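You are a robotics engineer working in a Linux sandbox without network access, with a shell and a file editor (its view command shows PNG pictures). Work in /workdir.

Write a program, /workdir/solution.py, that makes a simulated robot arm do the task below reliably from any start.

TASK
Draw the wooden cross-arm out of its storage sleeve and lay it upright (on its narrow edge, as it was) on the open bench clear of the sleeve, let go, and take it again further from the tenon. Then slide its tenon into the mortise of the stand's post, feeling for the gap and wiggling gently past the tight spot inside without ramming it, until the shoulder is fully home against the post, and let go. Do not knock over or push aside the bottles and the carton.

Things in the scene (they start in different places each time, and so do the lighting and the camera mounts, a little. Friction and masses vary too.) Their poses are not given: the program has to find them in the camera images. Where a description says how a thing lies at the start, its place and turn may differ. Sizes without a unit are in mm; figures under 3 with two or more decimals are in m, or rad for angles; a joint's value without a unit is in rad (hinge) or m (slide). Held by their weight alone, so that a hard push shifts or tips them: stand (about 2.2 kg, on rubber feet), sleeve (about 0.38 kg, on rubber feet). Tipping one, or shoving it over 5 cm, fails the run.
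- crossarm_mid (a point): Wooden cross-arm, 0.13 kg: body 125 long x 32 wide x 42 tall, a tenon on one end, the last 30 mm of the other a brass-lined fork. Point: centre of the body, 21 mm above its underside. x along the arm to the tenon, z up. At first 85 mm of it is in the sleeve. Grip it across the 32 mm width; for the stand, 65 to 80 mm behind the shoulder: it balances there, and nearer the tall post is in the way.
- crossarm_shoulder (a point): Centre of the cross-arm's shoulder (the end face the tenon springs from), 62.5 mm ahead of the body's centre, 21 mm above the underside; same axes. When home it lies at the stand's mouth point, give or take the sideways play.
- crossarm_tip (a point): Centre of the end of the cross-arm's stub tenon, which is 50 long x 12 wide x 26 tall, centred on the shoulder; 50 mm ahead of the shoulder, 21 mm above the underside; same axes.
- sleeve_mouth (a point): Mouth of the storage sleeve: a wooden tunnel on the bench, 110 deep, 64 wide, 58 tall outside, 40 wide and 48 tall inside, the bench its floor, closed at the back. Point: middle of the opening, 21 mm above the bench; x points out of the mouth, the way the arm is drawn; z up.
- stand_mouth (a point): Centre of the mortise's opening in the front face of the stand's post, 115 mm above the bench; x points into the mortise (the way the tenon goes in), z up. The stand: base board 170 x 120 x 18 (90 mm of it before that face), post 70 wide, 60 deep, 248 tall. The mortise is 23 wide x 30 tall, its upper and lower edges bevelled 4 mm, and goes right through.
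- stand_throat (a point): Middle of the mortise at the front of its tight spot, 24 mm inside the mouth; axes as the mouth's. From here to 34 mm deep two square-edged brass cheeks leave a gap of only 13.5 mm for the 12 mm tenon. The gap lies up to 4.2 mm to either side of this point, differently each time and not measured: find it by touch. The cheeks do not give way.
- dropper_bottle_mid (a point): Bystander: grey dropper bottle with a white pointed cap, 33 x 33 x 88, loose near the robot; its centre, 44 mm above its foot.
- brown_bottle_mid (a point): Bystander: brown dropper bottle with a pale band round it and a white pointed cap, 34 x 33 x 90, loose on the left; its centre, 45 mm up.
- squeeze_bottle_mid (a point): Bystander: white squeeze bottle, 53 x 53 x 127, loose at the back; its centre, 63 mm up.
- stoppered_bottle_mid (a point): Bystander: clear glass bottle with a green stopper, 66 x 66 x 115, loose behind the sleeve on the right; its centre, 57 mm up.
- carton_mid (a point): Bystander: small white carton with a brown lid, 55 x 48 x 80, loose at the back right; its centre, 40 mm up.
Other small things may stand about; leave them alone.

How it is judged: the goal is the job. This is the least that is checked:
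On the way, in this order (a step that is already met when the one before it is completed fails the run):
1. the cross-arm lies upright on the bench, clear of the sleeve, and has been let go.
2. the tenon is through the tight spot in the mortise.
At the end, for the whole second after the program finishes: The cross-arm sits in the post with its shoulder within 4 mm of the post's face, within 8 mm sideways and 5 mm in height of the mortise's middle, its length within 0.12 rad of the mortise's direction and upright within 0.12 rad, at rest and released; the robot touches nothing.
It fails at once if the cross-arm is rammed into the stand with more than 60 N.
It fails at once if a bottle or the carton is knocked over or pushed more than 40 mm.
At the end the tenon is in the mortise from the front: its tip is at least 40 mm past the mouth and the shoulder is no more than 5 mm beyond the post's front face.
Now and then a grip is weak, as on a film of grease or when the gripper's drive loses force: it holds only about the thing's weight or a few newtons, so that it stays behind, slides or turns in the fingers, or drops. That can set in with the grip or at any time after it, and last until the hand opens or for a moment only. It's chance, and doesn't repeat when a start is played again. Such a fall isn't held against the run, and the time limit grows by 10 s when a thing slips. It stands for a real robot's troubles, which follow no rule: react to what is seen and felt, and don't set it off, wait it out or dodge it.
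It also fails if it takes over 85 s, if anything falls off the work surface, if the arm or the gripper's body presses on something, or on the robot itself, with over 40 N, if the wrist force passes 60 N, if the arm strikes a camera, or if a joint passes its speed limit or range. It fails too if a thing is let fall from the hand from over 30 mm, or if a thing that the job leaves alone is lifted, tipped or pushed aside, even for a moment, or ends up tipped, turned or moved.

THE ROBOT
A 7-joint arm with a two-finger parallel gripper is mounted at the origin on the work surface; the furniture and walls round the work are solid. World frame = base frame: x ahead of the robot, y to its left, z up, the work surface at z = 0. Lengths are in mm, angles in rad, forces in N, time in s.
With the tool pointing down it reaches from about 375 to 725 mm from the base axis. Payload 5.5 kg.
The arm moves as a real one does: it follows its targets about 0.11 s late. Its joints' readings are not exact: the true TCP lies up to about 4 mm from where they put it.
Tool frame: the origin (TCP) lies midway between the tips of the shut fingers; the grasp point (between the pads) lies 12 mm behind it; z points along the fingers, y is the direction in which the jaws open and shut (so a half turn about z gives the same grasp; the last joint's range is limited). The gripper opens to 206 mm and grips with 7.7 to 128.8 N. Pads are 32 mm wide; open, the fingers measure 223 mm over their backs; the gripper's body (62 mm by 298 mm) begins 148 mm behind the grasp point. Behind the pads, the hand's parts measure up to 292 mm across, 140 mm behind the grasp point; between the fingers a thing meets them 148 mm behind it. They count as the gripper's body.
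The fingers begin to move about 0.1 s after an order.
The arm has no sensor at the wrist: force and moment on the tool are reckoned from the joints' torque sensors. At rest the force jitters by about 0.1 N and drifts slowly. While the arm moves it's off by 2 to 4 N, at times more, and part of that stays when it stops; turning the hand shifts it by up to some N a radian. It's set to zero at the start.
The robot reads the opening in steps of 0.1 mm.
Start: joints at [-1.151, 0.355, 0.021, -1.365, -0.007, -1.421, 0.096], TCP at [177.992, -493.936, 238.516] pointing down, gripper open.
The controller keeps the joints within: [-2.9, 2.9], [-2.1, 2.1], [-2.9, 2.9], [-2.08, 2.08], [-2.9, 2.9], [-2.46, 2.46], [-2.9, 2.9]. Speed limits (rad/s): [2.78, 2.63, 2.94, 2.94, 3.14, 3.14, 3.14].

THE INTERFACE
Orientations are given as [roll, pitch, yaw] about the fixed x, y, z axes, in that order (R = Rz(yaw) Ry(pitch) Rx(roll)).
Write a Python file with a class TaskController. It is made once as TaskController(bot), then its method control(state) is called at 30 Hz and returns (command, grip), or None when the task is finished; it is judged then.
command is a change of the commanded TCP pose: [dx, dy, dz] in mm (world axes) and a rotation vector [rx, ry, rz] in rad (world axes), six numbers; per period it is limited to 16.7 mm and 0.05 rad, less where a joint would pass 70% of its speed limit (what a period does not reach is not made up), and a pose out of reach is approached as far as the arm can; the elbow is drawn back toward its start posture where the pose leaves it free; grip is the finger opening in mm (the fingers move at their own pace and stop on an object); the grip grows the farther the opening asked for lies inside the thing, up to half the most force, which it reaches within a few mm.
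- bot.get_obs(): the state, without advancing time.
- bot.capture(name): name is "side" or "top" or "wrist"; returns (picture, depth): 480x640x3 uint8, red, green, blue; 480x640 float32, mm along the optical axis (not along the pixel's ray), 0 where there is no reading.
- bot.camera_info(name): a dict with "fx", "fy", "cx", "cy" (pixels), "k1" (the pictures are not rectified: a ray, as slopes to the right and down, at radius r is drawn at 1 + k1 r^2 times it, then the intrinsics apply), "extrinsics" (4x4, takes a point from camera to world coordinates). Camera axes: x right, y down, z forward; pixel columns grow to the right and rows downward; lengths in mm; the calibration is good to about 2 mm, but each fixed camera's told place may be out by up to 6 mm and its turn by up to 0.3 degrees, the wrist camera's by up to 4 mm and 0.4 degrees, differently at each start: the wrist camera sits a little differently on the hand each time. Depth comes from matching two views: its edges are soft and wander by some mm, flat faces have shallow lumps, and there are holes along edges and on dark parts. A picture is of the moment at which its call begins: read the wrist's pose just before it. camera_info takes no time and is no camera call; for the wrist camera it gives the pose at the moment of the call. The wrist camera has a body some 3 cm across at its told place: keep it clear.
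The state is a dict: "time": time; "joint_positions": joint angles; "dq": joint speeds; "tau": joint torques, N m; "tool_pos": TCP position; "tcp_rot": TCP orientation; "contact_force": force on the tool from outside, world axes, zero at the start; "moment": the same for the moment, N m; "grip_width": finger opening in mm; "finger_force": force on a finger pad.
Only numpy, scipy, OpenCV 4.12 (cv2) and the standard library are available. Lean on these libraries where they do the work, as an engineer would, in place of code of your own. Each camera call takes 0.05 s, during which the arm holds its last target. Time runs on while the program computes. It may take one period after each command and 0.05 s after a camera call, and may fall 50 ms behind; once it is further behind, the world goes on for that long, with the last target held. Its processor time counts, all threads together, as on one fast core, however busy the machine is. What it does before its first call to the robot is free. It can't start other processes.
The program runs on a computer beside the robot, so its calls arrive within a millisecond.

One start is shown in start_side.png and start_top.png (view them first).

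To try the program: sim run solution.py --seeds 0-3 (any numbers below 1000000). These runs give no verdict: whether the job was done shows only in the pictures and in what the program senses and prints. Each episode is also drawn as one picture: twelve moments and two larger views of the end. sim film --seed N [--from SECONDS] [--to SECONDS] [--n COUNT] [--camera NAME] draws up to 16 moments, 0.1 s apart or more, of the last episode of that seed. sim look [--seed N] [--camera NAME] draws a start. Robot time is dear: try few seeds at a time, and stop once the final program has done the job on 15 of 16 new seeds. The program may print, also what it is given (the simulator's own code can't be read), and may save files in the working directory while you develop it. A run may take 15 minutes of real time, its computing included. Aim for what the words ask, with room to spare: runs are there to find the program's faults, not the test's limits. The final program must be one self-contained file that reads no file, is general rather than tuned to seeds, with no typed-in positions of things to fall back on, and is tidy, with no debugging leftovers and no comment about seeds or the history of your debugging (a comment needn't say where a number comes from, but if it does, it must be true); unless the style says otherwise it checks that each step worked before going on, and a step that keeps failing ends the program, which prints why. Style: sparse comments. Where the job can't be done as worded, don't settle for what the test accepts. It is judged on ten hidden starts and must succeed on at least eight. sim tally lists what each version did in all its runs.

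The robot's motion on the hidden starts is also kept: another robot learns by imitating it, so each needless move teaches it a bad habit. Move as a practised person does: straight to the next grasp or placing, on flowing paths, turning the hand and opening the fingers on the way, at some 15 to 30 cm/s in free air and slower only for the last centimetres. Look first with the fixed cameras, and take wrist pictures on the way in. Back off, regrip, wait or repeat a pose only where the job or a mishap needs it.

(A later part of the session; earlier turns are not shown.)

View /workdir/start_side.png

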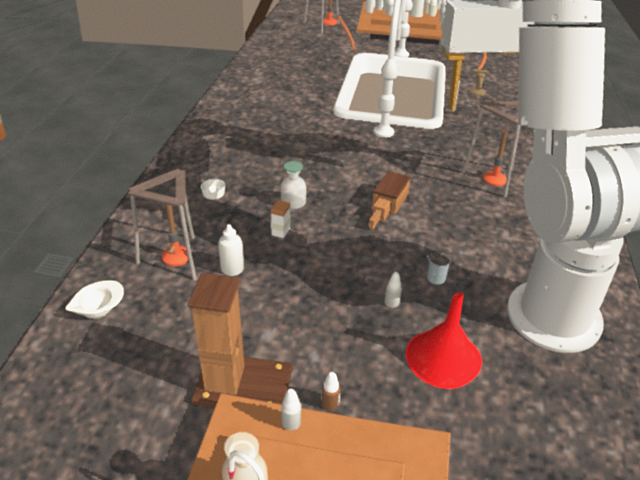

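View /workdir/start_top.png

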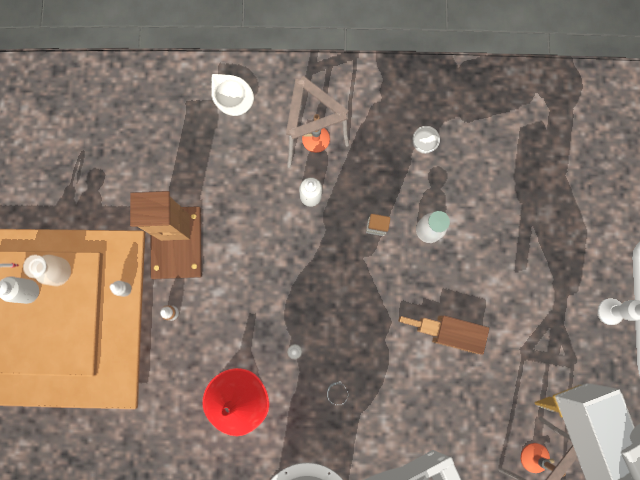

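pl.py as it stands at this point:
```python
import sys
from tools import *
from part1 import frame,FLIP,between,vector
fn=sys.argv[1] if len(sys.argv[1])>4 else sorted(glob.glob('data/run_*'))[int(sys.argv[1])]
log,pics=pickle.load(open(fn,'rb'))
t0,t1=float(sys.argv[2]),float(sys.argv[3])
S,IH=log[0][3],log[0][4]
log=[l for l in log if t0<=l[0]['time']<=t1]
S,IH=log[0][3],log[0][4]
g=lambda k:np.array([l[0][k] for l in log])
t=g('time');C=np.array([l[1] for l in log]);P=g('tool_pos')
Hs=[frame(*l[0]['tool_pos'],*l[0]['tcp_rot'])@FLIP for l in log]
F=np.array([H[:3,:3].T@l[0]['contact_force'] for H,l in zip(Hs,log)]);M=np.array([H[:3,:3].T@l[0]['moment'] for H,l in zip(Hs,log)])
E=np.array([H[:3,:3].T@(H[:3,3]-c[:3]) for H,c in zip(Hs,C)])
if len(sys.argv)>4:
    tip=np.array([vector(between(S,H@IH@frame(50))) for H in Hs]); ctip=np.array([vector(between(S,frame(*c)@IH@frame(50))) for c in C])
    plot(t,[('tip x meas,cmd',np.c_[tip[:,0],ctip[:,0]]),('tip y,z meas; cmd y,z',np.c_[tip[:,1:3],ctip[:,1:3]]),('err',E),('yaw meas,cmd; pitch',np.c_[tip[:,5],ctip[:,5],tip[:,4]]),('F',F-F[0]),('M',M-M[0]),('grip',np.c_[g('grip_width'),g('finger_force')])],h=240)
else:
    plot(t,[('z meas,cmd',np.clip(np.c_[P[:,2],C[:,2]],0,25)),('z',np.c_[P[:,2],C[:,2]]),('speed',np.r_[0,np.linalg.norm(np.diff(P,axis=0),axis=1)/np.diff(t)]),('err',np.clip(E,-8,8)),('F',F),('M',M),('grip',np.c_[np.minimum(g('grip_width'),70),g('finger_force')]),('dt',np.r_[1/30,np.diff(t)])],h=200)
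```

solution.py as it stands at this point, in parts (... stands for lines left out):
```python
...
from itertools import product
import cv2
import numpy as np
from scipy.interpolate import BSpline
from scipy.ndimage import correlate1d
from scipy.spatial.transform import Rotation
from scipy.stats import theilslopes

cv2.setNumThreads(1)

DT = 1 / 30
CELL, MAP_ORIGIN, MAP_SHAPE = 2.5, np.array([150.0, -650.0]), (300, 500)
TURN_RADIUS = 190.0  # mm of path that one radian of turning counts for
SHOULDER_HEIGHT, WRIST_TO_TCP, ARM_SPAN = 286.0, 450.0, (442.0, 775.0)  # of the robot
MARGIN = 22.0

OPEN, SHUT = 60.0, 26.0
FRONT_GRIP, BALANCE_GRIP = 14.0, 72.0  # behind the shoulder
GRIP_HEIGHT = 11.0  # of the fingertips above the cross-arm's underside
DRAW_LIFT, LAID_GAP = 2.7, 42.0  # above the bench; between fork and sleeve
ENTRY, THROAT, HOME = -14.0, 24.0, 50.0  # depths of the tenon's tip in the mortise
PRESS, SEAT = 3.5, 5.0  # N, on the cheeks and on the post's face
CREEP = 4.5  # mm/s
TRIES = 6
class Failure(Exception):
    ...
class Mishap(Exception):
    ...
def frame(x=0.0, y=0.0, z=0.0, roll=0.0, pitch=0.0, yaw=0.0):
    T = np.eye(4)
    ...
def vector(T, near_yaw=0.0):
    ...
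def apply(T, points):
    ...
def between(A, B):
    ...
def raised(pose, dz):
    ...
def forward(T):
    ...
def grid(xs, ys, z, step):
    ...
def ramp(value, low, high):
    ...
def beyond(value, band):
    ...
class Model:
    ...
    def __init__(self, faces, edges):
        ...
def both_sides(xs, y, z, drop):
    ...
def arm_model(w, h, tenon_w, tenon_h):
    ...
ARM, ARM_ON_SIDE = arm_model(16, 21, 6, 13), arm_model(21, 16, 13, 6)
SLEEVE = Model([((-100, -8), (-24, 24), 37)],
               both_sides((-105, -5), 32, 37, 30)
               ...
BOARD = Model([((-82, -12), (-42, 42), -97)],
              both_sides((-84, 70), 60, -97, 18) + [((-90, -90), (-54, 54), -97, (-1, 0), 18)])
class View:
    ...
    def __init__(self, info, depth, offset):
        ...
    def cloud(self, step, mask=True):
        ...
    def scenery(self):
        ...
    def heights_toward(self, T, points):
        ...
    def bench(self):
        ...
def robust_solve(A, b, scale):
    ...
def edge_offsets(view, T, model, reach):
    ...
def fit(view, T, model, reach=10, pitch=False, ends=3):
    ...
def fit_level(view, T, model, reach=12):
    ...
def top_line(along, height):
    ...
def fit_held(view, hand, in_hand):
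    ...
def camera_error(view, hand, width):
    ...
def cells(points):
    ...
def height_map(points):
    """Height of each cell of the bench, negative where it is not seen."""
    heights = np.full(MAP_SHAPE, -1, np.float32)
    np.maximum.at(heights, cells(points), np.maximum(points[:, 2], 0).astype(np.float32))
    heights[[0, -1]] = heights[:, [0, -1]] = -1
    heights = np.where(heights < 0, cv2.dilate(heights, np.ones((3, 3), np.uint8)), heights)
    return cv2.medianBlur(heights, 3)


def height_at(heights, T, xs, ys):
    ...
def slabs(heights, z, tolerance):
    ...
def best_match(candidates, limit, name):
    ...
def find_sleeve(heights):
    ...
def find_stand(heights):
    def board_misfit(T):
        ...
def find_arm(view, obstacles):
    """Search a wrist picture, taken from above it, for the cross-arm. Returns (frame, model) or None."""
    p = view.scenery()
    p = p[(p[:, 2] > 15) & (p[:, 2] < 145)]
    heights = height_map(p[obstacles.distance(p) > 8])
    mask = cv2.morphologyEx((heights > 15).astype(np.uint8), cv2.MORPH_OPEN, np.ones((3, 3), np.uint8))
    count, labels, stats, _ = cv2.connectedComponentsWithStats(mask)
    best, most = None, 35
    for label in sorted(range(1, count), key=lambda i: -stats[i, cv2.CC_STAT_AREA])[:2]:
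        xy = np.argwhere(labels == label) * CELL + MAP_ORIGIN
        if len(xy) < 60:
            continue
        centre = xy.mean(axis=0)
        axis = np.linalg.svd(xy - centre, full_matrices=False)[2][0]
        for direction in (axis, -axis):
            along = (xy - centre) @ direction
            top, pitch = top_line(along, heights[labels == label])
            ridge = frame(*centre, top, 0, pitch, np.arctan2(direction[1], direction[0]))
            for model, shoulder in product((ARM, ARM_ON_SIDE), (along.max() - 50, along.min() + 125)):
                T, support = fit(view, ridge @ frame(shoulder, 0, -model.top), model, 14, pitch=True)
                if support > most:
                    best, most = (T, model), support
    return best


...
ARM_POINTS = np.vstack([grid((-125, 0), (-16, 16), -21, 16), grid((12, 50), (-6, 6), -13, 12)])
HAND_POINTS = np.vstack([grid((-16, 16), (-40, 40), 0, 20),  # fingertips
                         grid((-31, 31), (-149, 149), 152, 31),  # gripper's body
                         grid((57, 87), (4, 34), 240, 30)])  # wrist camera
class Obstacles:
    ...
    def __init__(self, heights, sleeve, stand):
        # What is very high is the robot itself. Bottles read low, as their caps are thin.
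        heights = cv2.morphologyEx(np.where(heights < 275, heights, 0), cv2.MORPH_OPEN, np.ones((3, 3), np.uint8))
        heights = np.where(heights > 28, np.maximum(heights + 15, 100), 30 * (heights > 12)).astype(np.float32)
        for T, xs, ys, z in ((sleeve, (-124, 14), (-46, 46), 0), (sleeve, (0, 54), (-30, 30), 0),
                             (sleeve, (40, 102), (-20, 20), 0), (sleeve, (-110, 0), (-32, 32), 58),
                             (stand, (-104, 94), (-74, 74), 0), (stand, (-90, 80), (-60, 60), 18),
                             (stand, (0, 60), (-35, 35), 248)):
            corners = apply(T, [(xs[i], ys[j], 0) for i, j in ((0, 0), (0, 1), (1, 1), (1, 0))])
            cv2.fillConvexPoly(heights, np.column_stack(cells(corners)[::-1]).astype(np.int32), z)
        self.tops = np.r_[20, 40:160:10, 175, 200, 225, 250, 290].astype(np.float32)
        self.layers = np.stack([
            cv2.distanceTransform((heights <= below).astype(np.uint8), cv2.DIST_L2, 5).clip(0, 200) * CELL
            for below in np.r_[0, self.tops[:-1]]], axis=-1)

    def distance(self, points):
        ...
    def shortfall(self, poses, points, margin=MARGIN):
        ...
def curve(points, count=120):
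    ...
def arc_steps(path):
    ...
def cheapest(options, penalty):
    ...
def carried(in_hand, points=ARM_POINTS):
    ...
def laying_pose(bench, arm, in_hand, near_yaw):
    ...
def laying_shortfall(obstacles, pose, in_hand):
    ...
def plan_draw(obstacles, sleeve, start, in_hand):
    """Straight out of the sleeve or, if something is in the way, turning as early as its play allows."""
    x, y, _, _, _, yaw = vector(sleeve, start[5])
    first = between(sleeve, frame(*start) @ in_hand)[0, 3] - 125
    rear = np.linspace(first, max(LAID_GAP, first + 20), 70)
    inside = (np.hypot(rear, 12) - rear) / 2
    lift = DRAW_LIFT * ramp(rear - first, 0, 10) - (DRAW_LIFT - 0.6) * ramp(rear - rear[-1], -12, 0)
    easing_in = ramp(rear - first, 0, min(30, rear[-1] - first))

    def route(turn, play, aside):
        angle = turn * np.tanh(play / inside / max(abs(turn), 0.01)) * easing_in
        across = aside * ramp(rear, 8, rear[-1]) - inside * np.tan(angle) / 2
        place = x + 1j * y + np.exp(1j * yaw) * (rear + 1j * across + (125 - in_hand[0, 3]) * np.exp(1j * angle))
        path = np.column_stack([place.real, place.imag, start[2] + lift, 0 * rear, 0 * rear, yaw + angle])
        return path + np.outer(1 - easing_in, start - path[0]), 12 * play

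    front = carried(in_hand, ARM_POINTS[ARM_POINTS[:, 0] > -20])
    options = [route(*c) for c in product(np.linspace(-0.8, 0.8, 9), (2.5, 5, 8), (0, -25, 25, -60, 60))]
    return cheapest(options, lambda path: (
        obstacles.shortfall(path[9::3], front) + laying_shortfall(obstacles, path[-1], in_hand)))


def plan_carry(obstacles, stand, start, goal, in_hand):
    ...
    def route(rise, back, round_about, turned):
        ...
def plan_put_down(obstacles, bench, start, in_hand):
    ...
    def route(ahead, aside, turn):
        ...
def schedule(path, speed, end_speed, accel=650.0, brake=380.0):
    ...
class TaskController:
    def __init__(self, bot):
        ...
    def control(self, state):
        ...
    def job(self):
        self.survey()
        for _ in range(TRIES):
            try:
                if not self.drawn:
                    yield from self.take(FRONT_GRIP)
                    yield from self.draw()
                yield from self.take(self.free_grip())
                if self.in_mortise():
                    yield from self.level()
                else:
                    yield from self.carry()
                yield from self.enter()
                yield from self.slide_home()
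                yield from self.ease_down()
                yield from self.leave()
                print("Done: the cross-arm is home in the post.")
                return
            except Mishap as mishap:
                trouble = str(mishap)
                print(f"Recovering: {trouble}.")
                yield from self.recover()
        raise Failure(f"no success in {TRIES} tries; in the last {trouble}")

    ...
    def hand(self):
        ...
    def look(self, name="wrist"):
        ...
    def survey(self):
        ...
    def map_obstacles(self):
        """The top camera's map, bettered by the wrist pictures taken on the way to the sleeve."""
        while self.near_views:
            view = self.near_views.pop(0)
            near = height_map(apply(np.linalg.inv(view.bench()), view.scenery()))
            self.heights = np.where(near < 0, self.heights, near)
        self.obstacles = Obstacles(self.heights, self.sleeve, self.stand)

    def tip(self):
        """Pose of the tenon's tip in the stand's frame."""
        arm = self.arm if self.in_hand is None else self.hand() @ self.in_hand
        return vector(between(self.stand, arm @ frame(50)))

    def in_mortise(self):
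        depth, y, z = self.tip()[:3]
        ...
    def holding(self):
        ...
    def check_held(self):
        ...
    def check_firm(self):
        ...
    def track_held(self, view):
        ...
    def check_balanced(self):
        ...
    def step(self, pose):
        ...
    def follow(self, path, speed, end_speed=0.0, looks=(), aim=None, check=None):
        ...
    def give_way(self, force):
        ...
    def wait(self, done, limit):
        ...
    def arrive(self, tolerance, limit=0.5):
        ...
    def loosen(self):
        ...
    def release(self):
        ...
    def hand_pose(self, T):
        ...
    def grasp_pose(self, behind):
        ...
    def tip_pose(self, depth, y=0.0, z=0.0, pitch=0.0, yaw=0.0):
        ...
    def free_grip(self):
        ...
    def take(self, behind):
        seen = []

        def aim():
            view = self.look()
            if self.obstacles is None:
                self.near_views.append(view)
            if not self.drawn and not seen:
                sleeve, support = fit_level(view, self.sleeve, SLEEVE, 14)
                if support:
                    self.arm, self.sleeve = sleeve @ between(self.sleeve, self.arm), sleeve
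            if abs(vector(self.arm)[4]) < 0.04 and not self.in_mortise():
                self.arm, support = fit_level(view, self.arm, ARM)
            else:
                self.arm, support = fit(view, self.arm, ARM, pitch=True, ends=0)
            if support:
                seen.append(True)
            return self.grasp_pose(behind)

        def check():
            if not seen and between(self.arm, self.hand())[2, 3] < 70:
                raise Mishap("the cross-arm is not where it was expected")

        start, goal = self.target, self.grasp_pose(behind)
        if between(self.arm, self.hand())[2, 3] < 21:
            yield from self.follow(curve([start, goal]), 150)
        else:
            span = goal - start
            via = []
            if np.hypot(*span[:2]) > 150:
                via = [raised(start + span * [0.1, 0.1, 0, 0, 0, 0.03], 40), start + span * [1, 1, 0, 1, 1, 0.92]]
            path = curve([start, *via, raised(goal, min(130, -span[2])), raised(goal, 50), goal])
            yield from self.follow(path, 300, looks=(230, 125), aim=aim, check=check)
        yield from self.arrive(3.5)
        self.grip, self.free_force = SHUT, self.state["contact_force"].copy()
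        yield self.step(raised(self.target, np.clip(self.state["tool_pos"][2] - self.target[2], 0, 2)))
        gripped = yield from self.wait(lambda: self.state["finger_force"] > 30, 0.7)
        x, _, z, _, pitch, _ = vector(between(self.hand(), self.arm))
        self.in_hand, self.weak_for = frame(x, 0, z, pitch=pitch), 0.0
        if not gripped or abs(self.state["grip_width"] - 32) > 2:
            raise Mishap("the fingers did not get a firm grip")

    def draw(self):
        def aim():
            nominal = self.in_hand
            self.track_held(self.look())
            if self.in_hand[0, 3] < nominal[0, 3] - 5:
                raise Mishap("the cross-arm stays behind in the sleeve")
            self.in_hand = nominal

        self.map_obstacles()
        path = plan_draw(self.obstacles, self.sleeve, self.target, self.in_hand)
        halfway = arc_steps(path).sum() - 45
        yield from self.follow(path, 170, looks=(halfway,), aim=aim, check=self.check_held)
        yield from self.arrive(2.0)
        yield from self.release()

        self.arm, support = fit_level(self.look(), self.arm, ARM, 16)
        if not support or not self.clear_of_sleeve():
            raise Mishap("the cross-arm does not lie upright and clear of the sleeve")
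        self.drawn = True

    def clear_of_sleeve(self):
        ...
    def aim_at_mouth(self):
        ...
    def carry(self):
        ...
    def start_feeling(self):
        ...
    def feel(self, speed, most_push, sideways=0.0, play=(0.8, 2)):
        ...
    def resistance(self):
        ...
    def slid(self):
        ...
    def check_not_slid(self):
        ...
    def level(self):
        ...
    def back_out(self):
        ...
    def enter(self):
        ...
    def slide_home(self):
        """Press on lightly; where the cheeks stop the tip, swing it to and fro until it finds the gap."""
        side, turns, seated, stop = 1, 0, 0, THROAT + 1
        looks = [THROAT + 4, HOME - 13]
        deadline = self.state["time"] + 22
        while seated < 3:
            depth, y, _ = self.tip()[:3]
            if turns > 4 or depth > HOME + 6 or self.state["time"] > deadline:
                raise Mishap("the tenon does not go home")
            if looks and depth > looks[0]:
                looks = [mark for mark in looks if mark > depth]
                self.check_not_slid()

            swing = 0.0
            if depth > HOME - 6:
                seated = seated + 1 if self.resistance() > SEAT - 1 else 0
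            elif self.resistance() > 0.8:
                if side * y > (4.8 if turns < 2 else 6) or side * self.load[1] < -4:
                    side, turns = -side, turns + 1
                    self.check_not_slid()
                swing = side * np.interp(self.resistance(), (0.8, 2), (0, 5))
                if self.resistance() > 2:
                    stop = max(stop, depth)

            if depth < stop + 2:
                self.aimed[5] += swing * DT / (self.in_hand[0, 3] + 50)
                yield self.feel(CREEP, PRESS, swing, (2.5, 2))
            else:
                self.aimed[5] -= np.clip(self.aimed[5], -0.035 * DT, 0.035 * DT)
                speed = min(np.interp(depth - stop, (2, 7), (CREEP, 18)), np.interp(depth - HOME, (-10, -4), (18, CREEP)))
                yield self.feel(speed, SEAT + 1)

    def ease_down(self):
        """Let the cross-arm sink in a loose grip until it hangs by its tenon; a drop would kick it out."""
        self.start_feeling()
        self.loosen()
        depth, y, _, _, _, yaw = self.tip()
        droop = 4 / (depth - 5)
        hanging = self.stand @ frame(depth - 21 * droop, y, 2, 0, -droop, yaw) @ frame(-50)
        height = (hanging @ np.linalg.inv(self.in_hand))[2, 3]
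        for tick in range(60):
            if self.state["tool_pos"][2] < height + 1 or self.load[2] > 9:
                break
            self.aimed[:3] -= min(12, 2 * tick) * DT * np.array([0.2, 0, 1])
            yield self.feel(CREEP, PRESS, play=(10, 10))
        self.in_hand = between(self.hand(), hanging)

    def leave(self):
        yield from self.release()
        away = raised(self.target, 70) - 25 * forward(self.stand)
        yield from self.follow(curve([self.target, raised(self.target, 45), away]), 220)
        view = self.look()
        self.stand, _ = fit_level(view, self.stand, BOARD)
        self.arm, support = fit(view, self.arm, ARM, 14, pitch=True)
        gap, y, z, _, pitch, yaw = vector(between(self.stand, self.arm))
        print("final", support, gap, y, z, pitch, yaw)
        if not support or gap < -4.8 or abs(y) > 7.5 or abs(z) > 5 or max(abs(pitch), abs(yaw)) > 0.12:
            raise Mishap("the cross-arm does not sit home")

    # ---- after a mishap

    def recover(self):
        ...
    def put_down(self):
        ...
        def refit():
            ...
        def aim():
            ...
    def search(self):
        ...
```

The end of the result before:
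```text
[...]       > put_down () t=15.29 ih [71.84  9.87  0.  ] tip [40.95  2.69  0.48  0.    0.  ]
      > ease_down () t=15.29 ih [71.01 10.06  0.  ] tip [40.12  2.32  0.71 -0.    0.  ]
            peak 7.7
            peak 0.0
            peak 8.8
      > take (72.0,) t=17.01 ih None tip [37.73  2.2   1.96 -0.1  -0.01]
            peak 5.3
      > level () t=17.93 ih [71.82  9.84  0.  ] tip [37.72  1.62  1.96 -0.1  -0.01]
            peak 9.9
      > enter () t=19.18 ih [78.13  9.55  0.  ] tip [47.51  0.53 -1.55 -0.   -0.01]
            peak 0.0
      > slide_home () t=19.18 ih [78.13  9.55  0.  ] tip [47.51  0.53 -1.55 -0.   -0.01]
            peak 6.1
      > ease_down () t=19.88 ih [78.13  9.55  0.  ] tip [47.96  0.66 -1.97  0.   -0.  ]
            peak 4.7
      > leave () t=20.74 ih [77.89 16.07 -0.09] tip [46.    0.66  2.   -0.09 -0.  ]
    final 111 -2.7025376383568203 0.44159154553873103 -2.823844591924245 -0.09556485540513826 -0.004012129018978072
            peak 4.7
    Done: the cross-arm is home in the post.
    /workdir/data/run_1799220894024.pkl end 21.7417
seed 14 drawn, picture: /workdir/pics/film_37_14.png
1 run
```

```bash
cd /workdir && python3 pl.py /workdir/data/run_1799220800748.pkl 3.5 6.5 && cp m.png m3.png && python3 pl.py /workdir/data/run_1799220894024.pkl 3.8 8.5
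```

View /workdir/m3.png

View /workdir/m.png

View /workdir/pics/film_37_14.png

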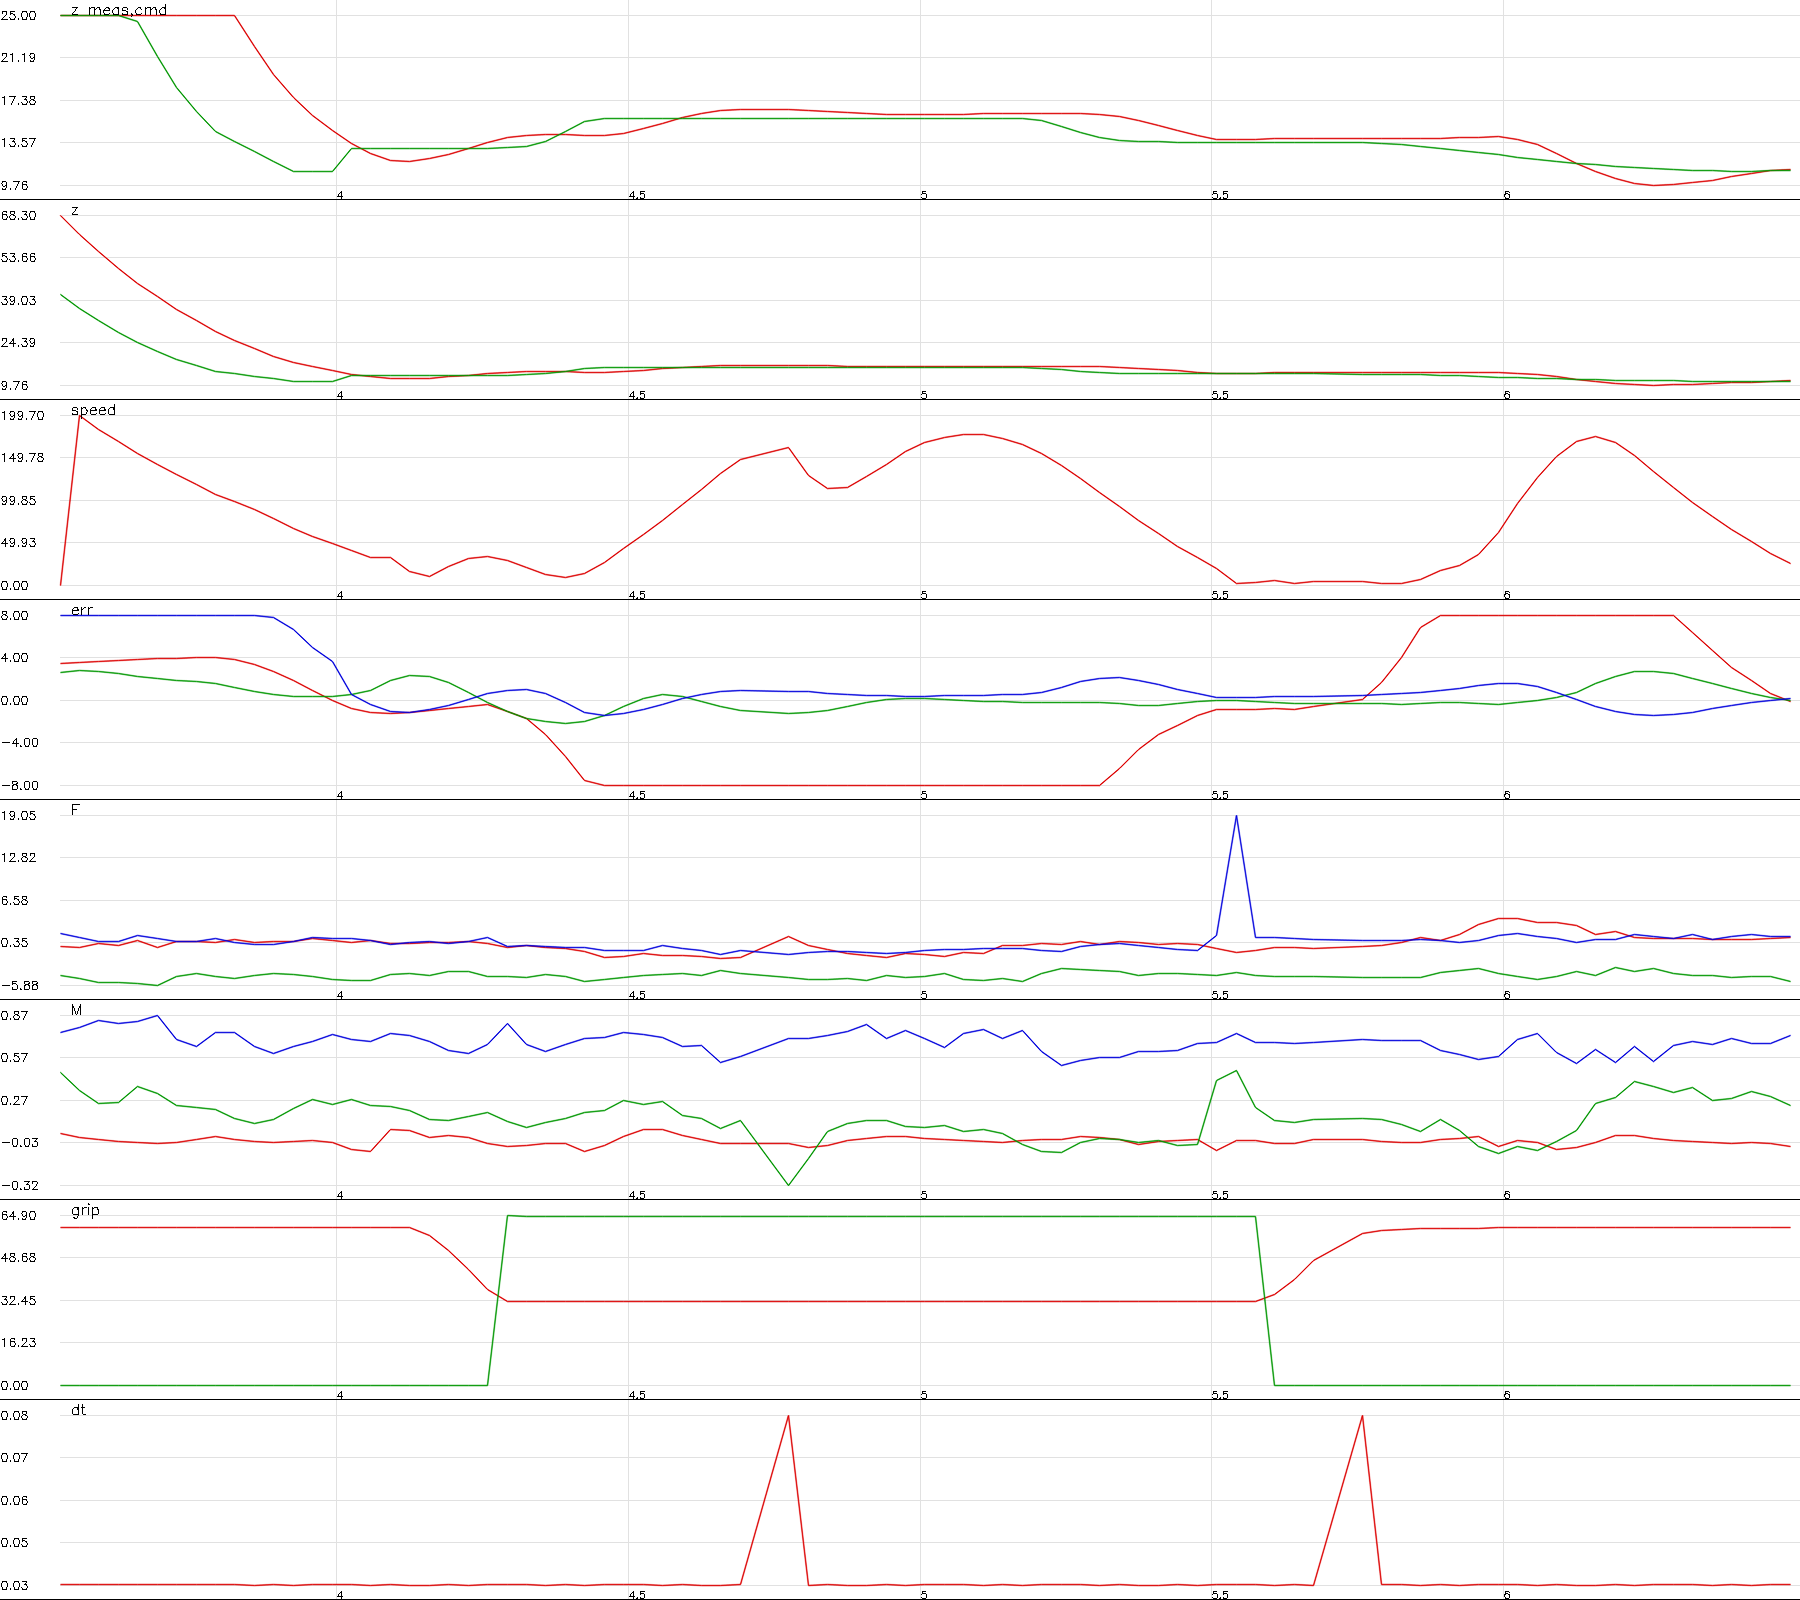

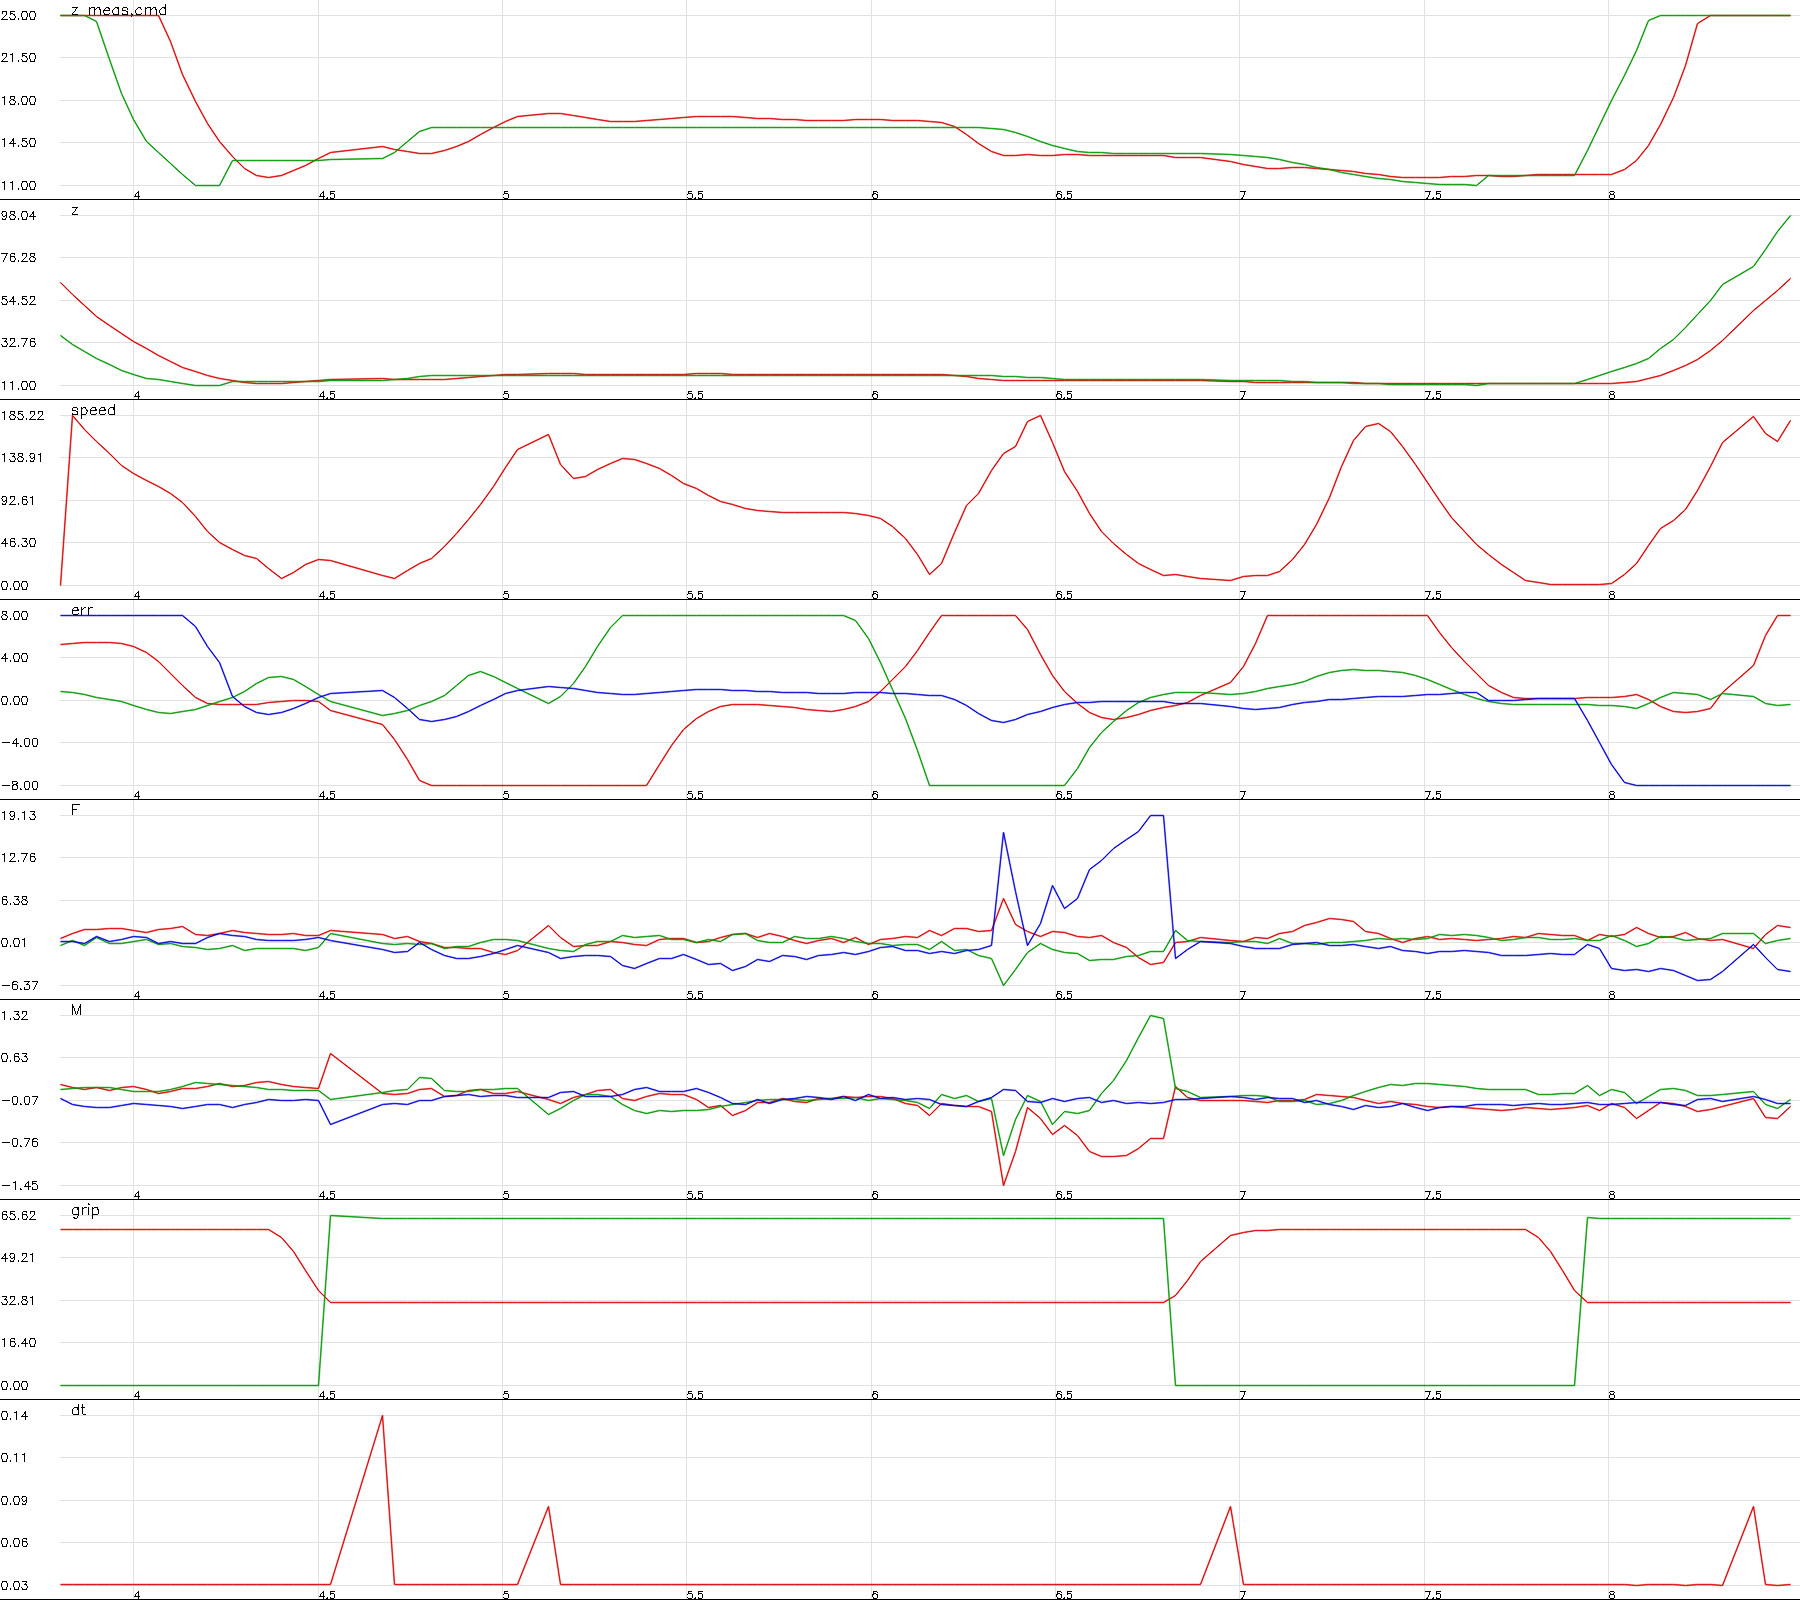

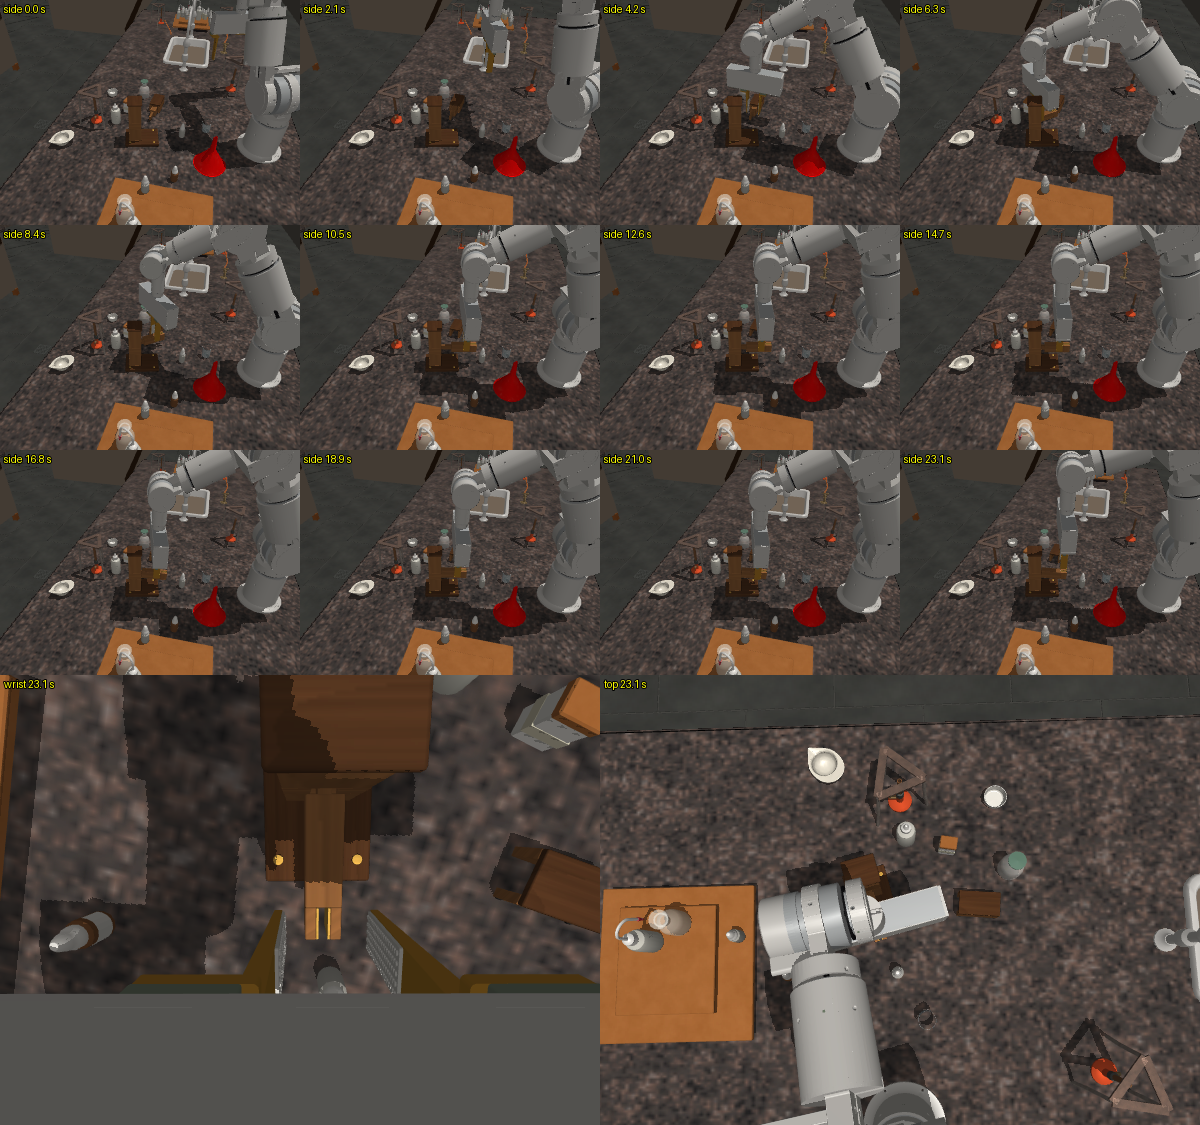

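```bash
cd /workdir && python3 - <<'E'
s=open('solution.py').read()
def rep(a,b):
    global s
    assert s.count(a)==1,(a,s.count(a))
    s=s.replace(a,b)
rep('''    lift = DRAW_LIFT * ramp(rear - first, 0, 10) - (DRAW_LIFT - 0.6) * ramp(rear - rear[-1], -12, 0)
    easing_in = ramp(rear - first, 0, min(30, rear[-1] - first))
''','''    easing_in = ramp(rear - first, 0, min(30, rear[-1] - first))
    landing = ramp(rear - rear[-1], -12, 0)
''')
rep('''        place = x + 1j * y + np.exp(1j * yaw) * (rear + 1j * across + (125 - in_hand[0, 3]) * np.exp(1j * angle))
        path = np.column_stack([place.real, place.imag, start[2] + lift, 0 * rear, 0 * rear, yaw + angle])
''','''        grip = rear + 1j * across + (125 - in_hand[0, 3]) * np.exp(1j * angle)
        place = x + 1j * y + np.exp(1j * yaw) * grip
        lift = DRAW_LIFT * ramp(rear - first, 0, 10) + 0.08 * abs(aside) * ramp(rear, 2, 14)
        z = start[2] + lift + landing * (0.6 - lift)
        path = np.column_stack([place.real, place.imag, z, 0 * z, 0 * z, yaw + angle])
''')
rep('''        yield self.step(raised(self.target, np.clip(self.state["tool_pos"][2] - self.target[2], 0, 2)))
''','''        yield self.step(raised(self.target, np.clip(self.lag() / 2, 0, 1.2)))
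''')
rep('''    def tip(self):
''','''    def lag(self):
        """How far the hand is above its target."""
        return self.state["tool_pos"][2] - self.target[2]

    def tip(self):
''')
rep('''        path = plan_draw(self.obstacles, self.sleeve, self.target, self.in_hand)
        halfway = arc_steps(path).sum() - 45
        yield from self.follow(path, 170, looks=(halfway,), aim=aim, check=self.check_held)
''','''        path = plan_draw(self.obstacles, self.sleeve, raised(self.target, self.lag()), self.in_hand)
        yield from self.follow(path, 170, looks=(arc_steps(path).sum() - 45,), aim=aim, check=self.check_held)
''')
rep('''        self.in_hand = between(self.hand(), hanging)
''','''        _, _, z, _, pitch, _ = vector(between(self.hand(), hanging))
        self.in_hand = frame(self.in_hand[0, 3], 0, z, pitch=pitch)
''')
rep('''        print("final", support, gap, y, z, pitch, yaw)
        if not support or gap < -4.8 or abs(y) > 7.5 or abs(z) > 5 or max(abs(pitch), abs(yaw)) > 0.12:
            raise Mishap("the cross-arm does not sit home")
''','''        if not support or gap < -4.8 or abs(y) > 7.5 or abs(z) > 5 or max(abs(pitch), abs(yaw)) > 0.12:
            raise Mishap("the cross-arm does not sit home")
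        print(f"Done: the cross-arm is in the post. The camera puts its shoulder {-gap:.1f} mm from the face "
              f"and {abs(y):.1f} mm off the middle, and its droop at {-pitch:.3f} rad.")
''')
rep('''                print("Done: the cross-arm is home in the post.")
''','')
rep('''                speed = min(np.interp(depth - stop, (2, 7), (CREEP, 18)), np.interp(depth - HOME, (-10, -4), (18, CREEP)))
''','''                speed = min(np.interp(depth - stop, (2, 7), (CREEP, 18)),
                            np.interp(HOME - depth, (4, 10), (CREEP, 18)))
''')
rep('''        heights = cv2.morphologyEx(np.where(heights < 275, heights, 0), cv2.MORPH_OPEN, np.ones((3, 3), np.uint8))
''','''        heights = cv2.morphologyEx(np.where(heights < 275, heights, 0), cv2.MORPH_OPEN, NEIGHBOURS)
''')
s=s.replace('np.ones((3, 3), np.uint8)','NEIGHBOURS')
rep('''TURN_RADIUS = 190.0''','''NEIGHBOURS = np.ones((3, 3), np.uint8)
TURN_RADIUS = 190.0''')
open('solution.py','w').write(s)
E
awk 'length>112{print FILENAME": "FNR": "length}' solution.py; python3 -m pyflakes solution.py 2>&1 | head; cat fin.py; python3 fin.py data/run_1799220509003.pkl data/run_1799220496330.pkl data/run_1799220800748.pkl data/run_1799220894024.pkl; python3 synth.py 3 | tail -5
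```

View /workdir/m2.png

```text
solution.py: 647: 113
solution.py: 684: 113
solution.py: 716: 114
solution.py: 920: 115
import sys
from tools import *
from solution import *
I=[]
for fn in sys.argv[1:]:
    try: log,pics=pickle.load(open(fn,'rb'))
    except Exception: continue
    p=pics[-1]; S,A=log[-1][3],log[-1][5]; i=p[2]
    # rectify on the tenon's top plane, in the stand frame: 10 px per mm
    x,y=np.meshgrid(np.arange(6,-16,-.1),np.arange(22,-22,-.1),indexing='ij')
    P=apply(S,np.dstack([x,y,np.full_like(x,14)])); c=apply(np.linalg.inv(i['extrinsics']),P); s=c[...,:2]/c[...,2:]
    uv=(s*(1+i['k1']*(s**2).sum(-1,keepdims=True))*i['fx']+[i['cx'],i['cy']]).astype(np.float32)
    im=cv2.remap(p[3][...,::-1].copy(),uv[...,0],uv[...,1],cv2.INTER_CUBIC).astype(float)
    lo,hi=np.percentile(im.mean(2),[2,70]); im=np.clip((im-lo*.8)/(hi-lo*.8)*190,0,255).astype(np.uint8)
    for k in range(0,220,10): im[k,:8+8*(k%50==0)]=255
    eye=between(S,i['extrinsics'])[:3,3]
    cv2.putText(im,'%s %.1f eye %.0f'%(fn[-10:-4],between(S,A)[0,3],eye[0]),(20,210),0,.7,(255,0,0),2); I.append(im)
I+=[I[0]*0]*(-len(I)%4)
cv2.imwrite('m2.png',np.vstack([np.hstack(I[k:k+4]) for k in range(0,len(I),4)]))
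 [ 15.47  20.49   3.95  18.48 383.72 470.53   0.02   0.02   0.04 127.63 354.34   1.17   1.9 ]
 [ 21.    22.99  17.41  20.07 398.23 493.35   0.02   0.02   0.04 127.63 407.24   1.17   2.07]
 [ 25.    40.    27.84  28.   447.05 570.76   0.02   0.04   0.06 127.63 529.13   1.17   2.5 ]
 [ 26.48  41.48  30.    51.44 497.79 618.75   0.04   0.08   0.11 138.93 653.5    1.33   2.94]
 [ 27.5   42.5   32.5   89.41 533.22 658.34   0.34   0.21   0.22 260.83 837.32   2.03   3.6 ]]
```

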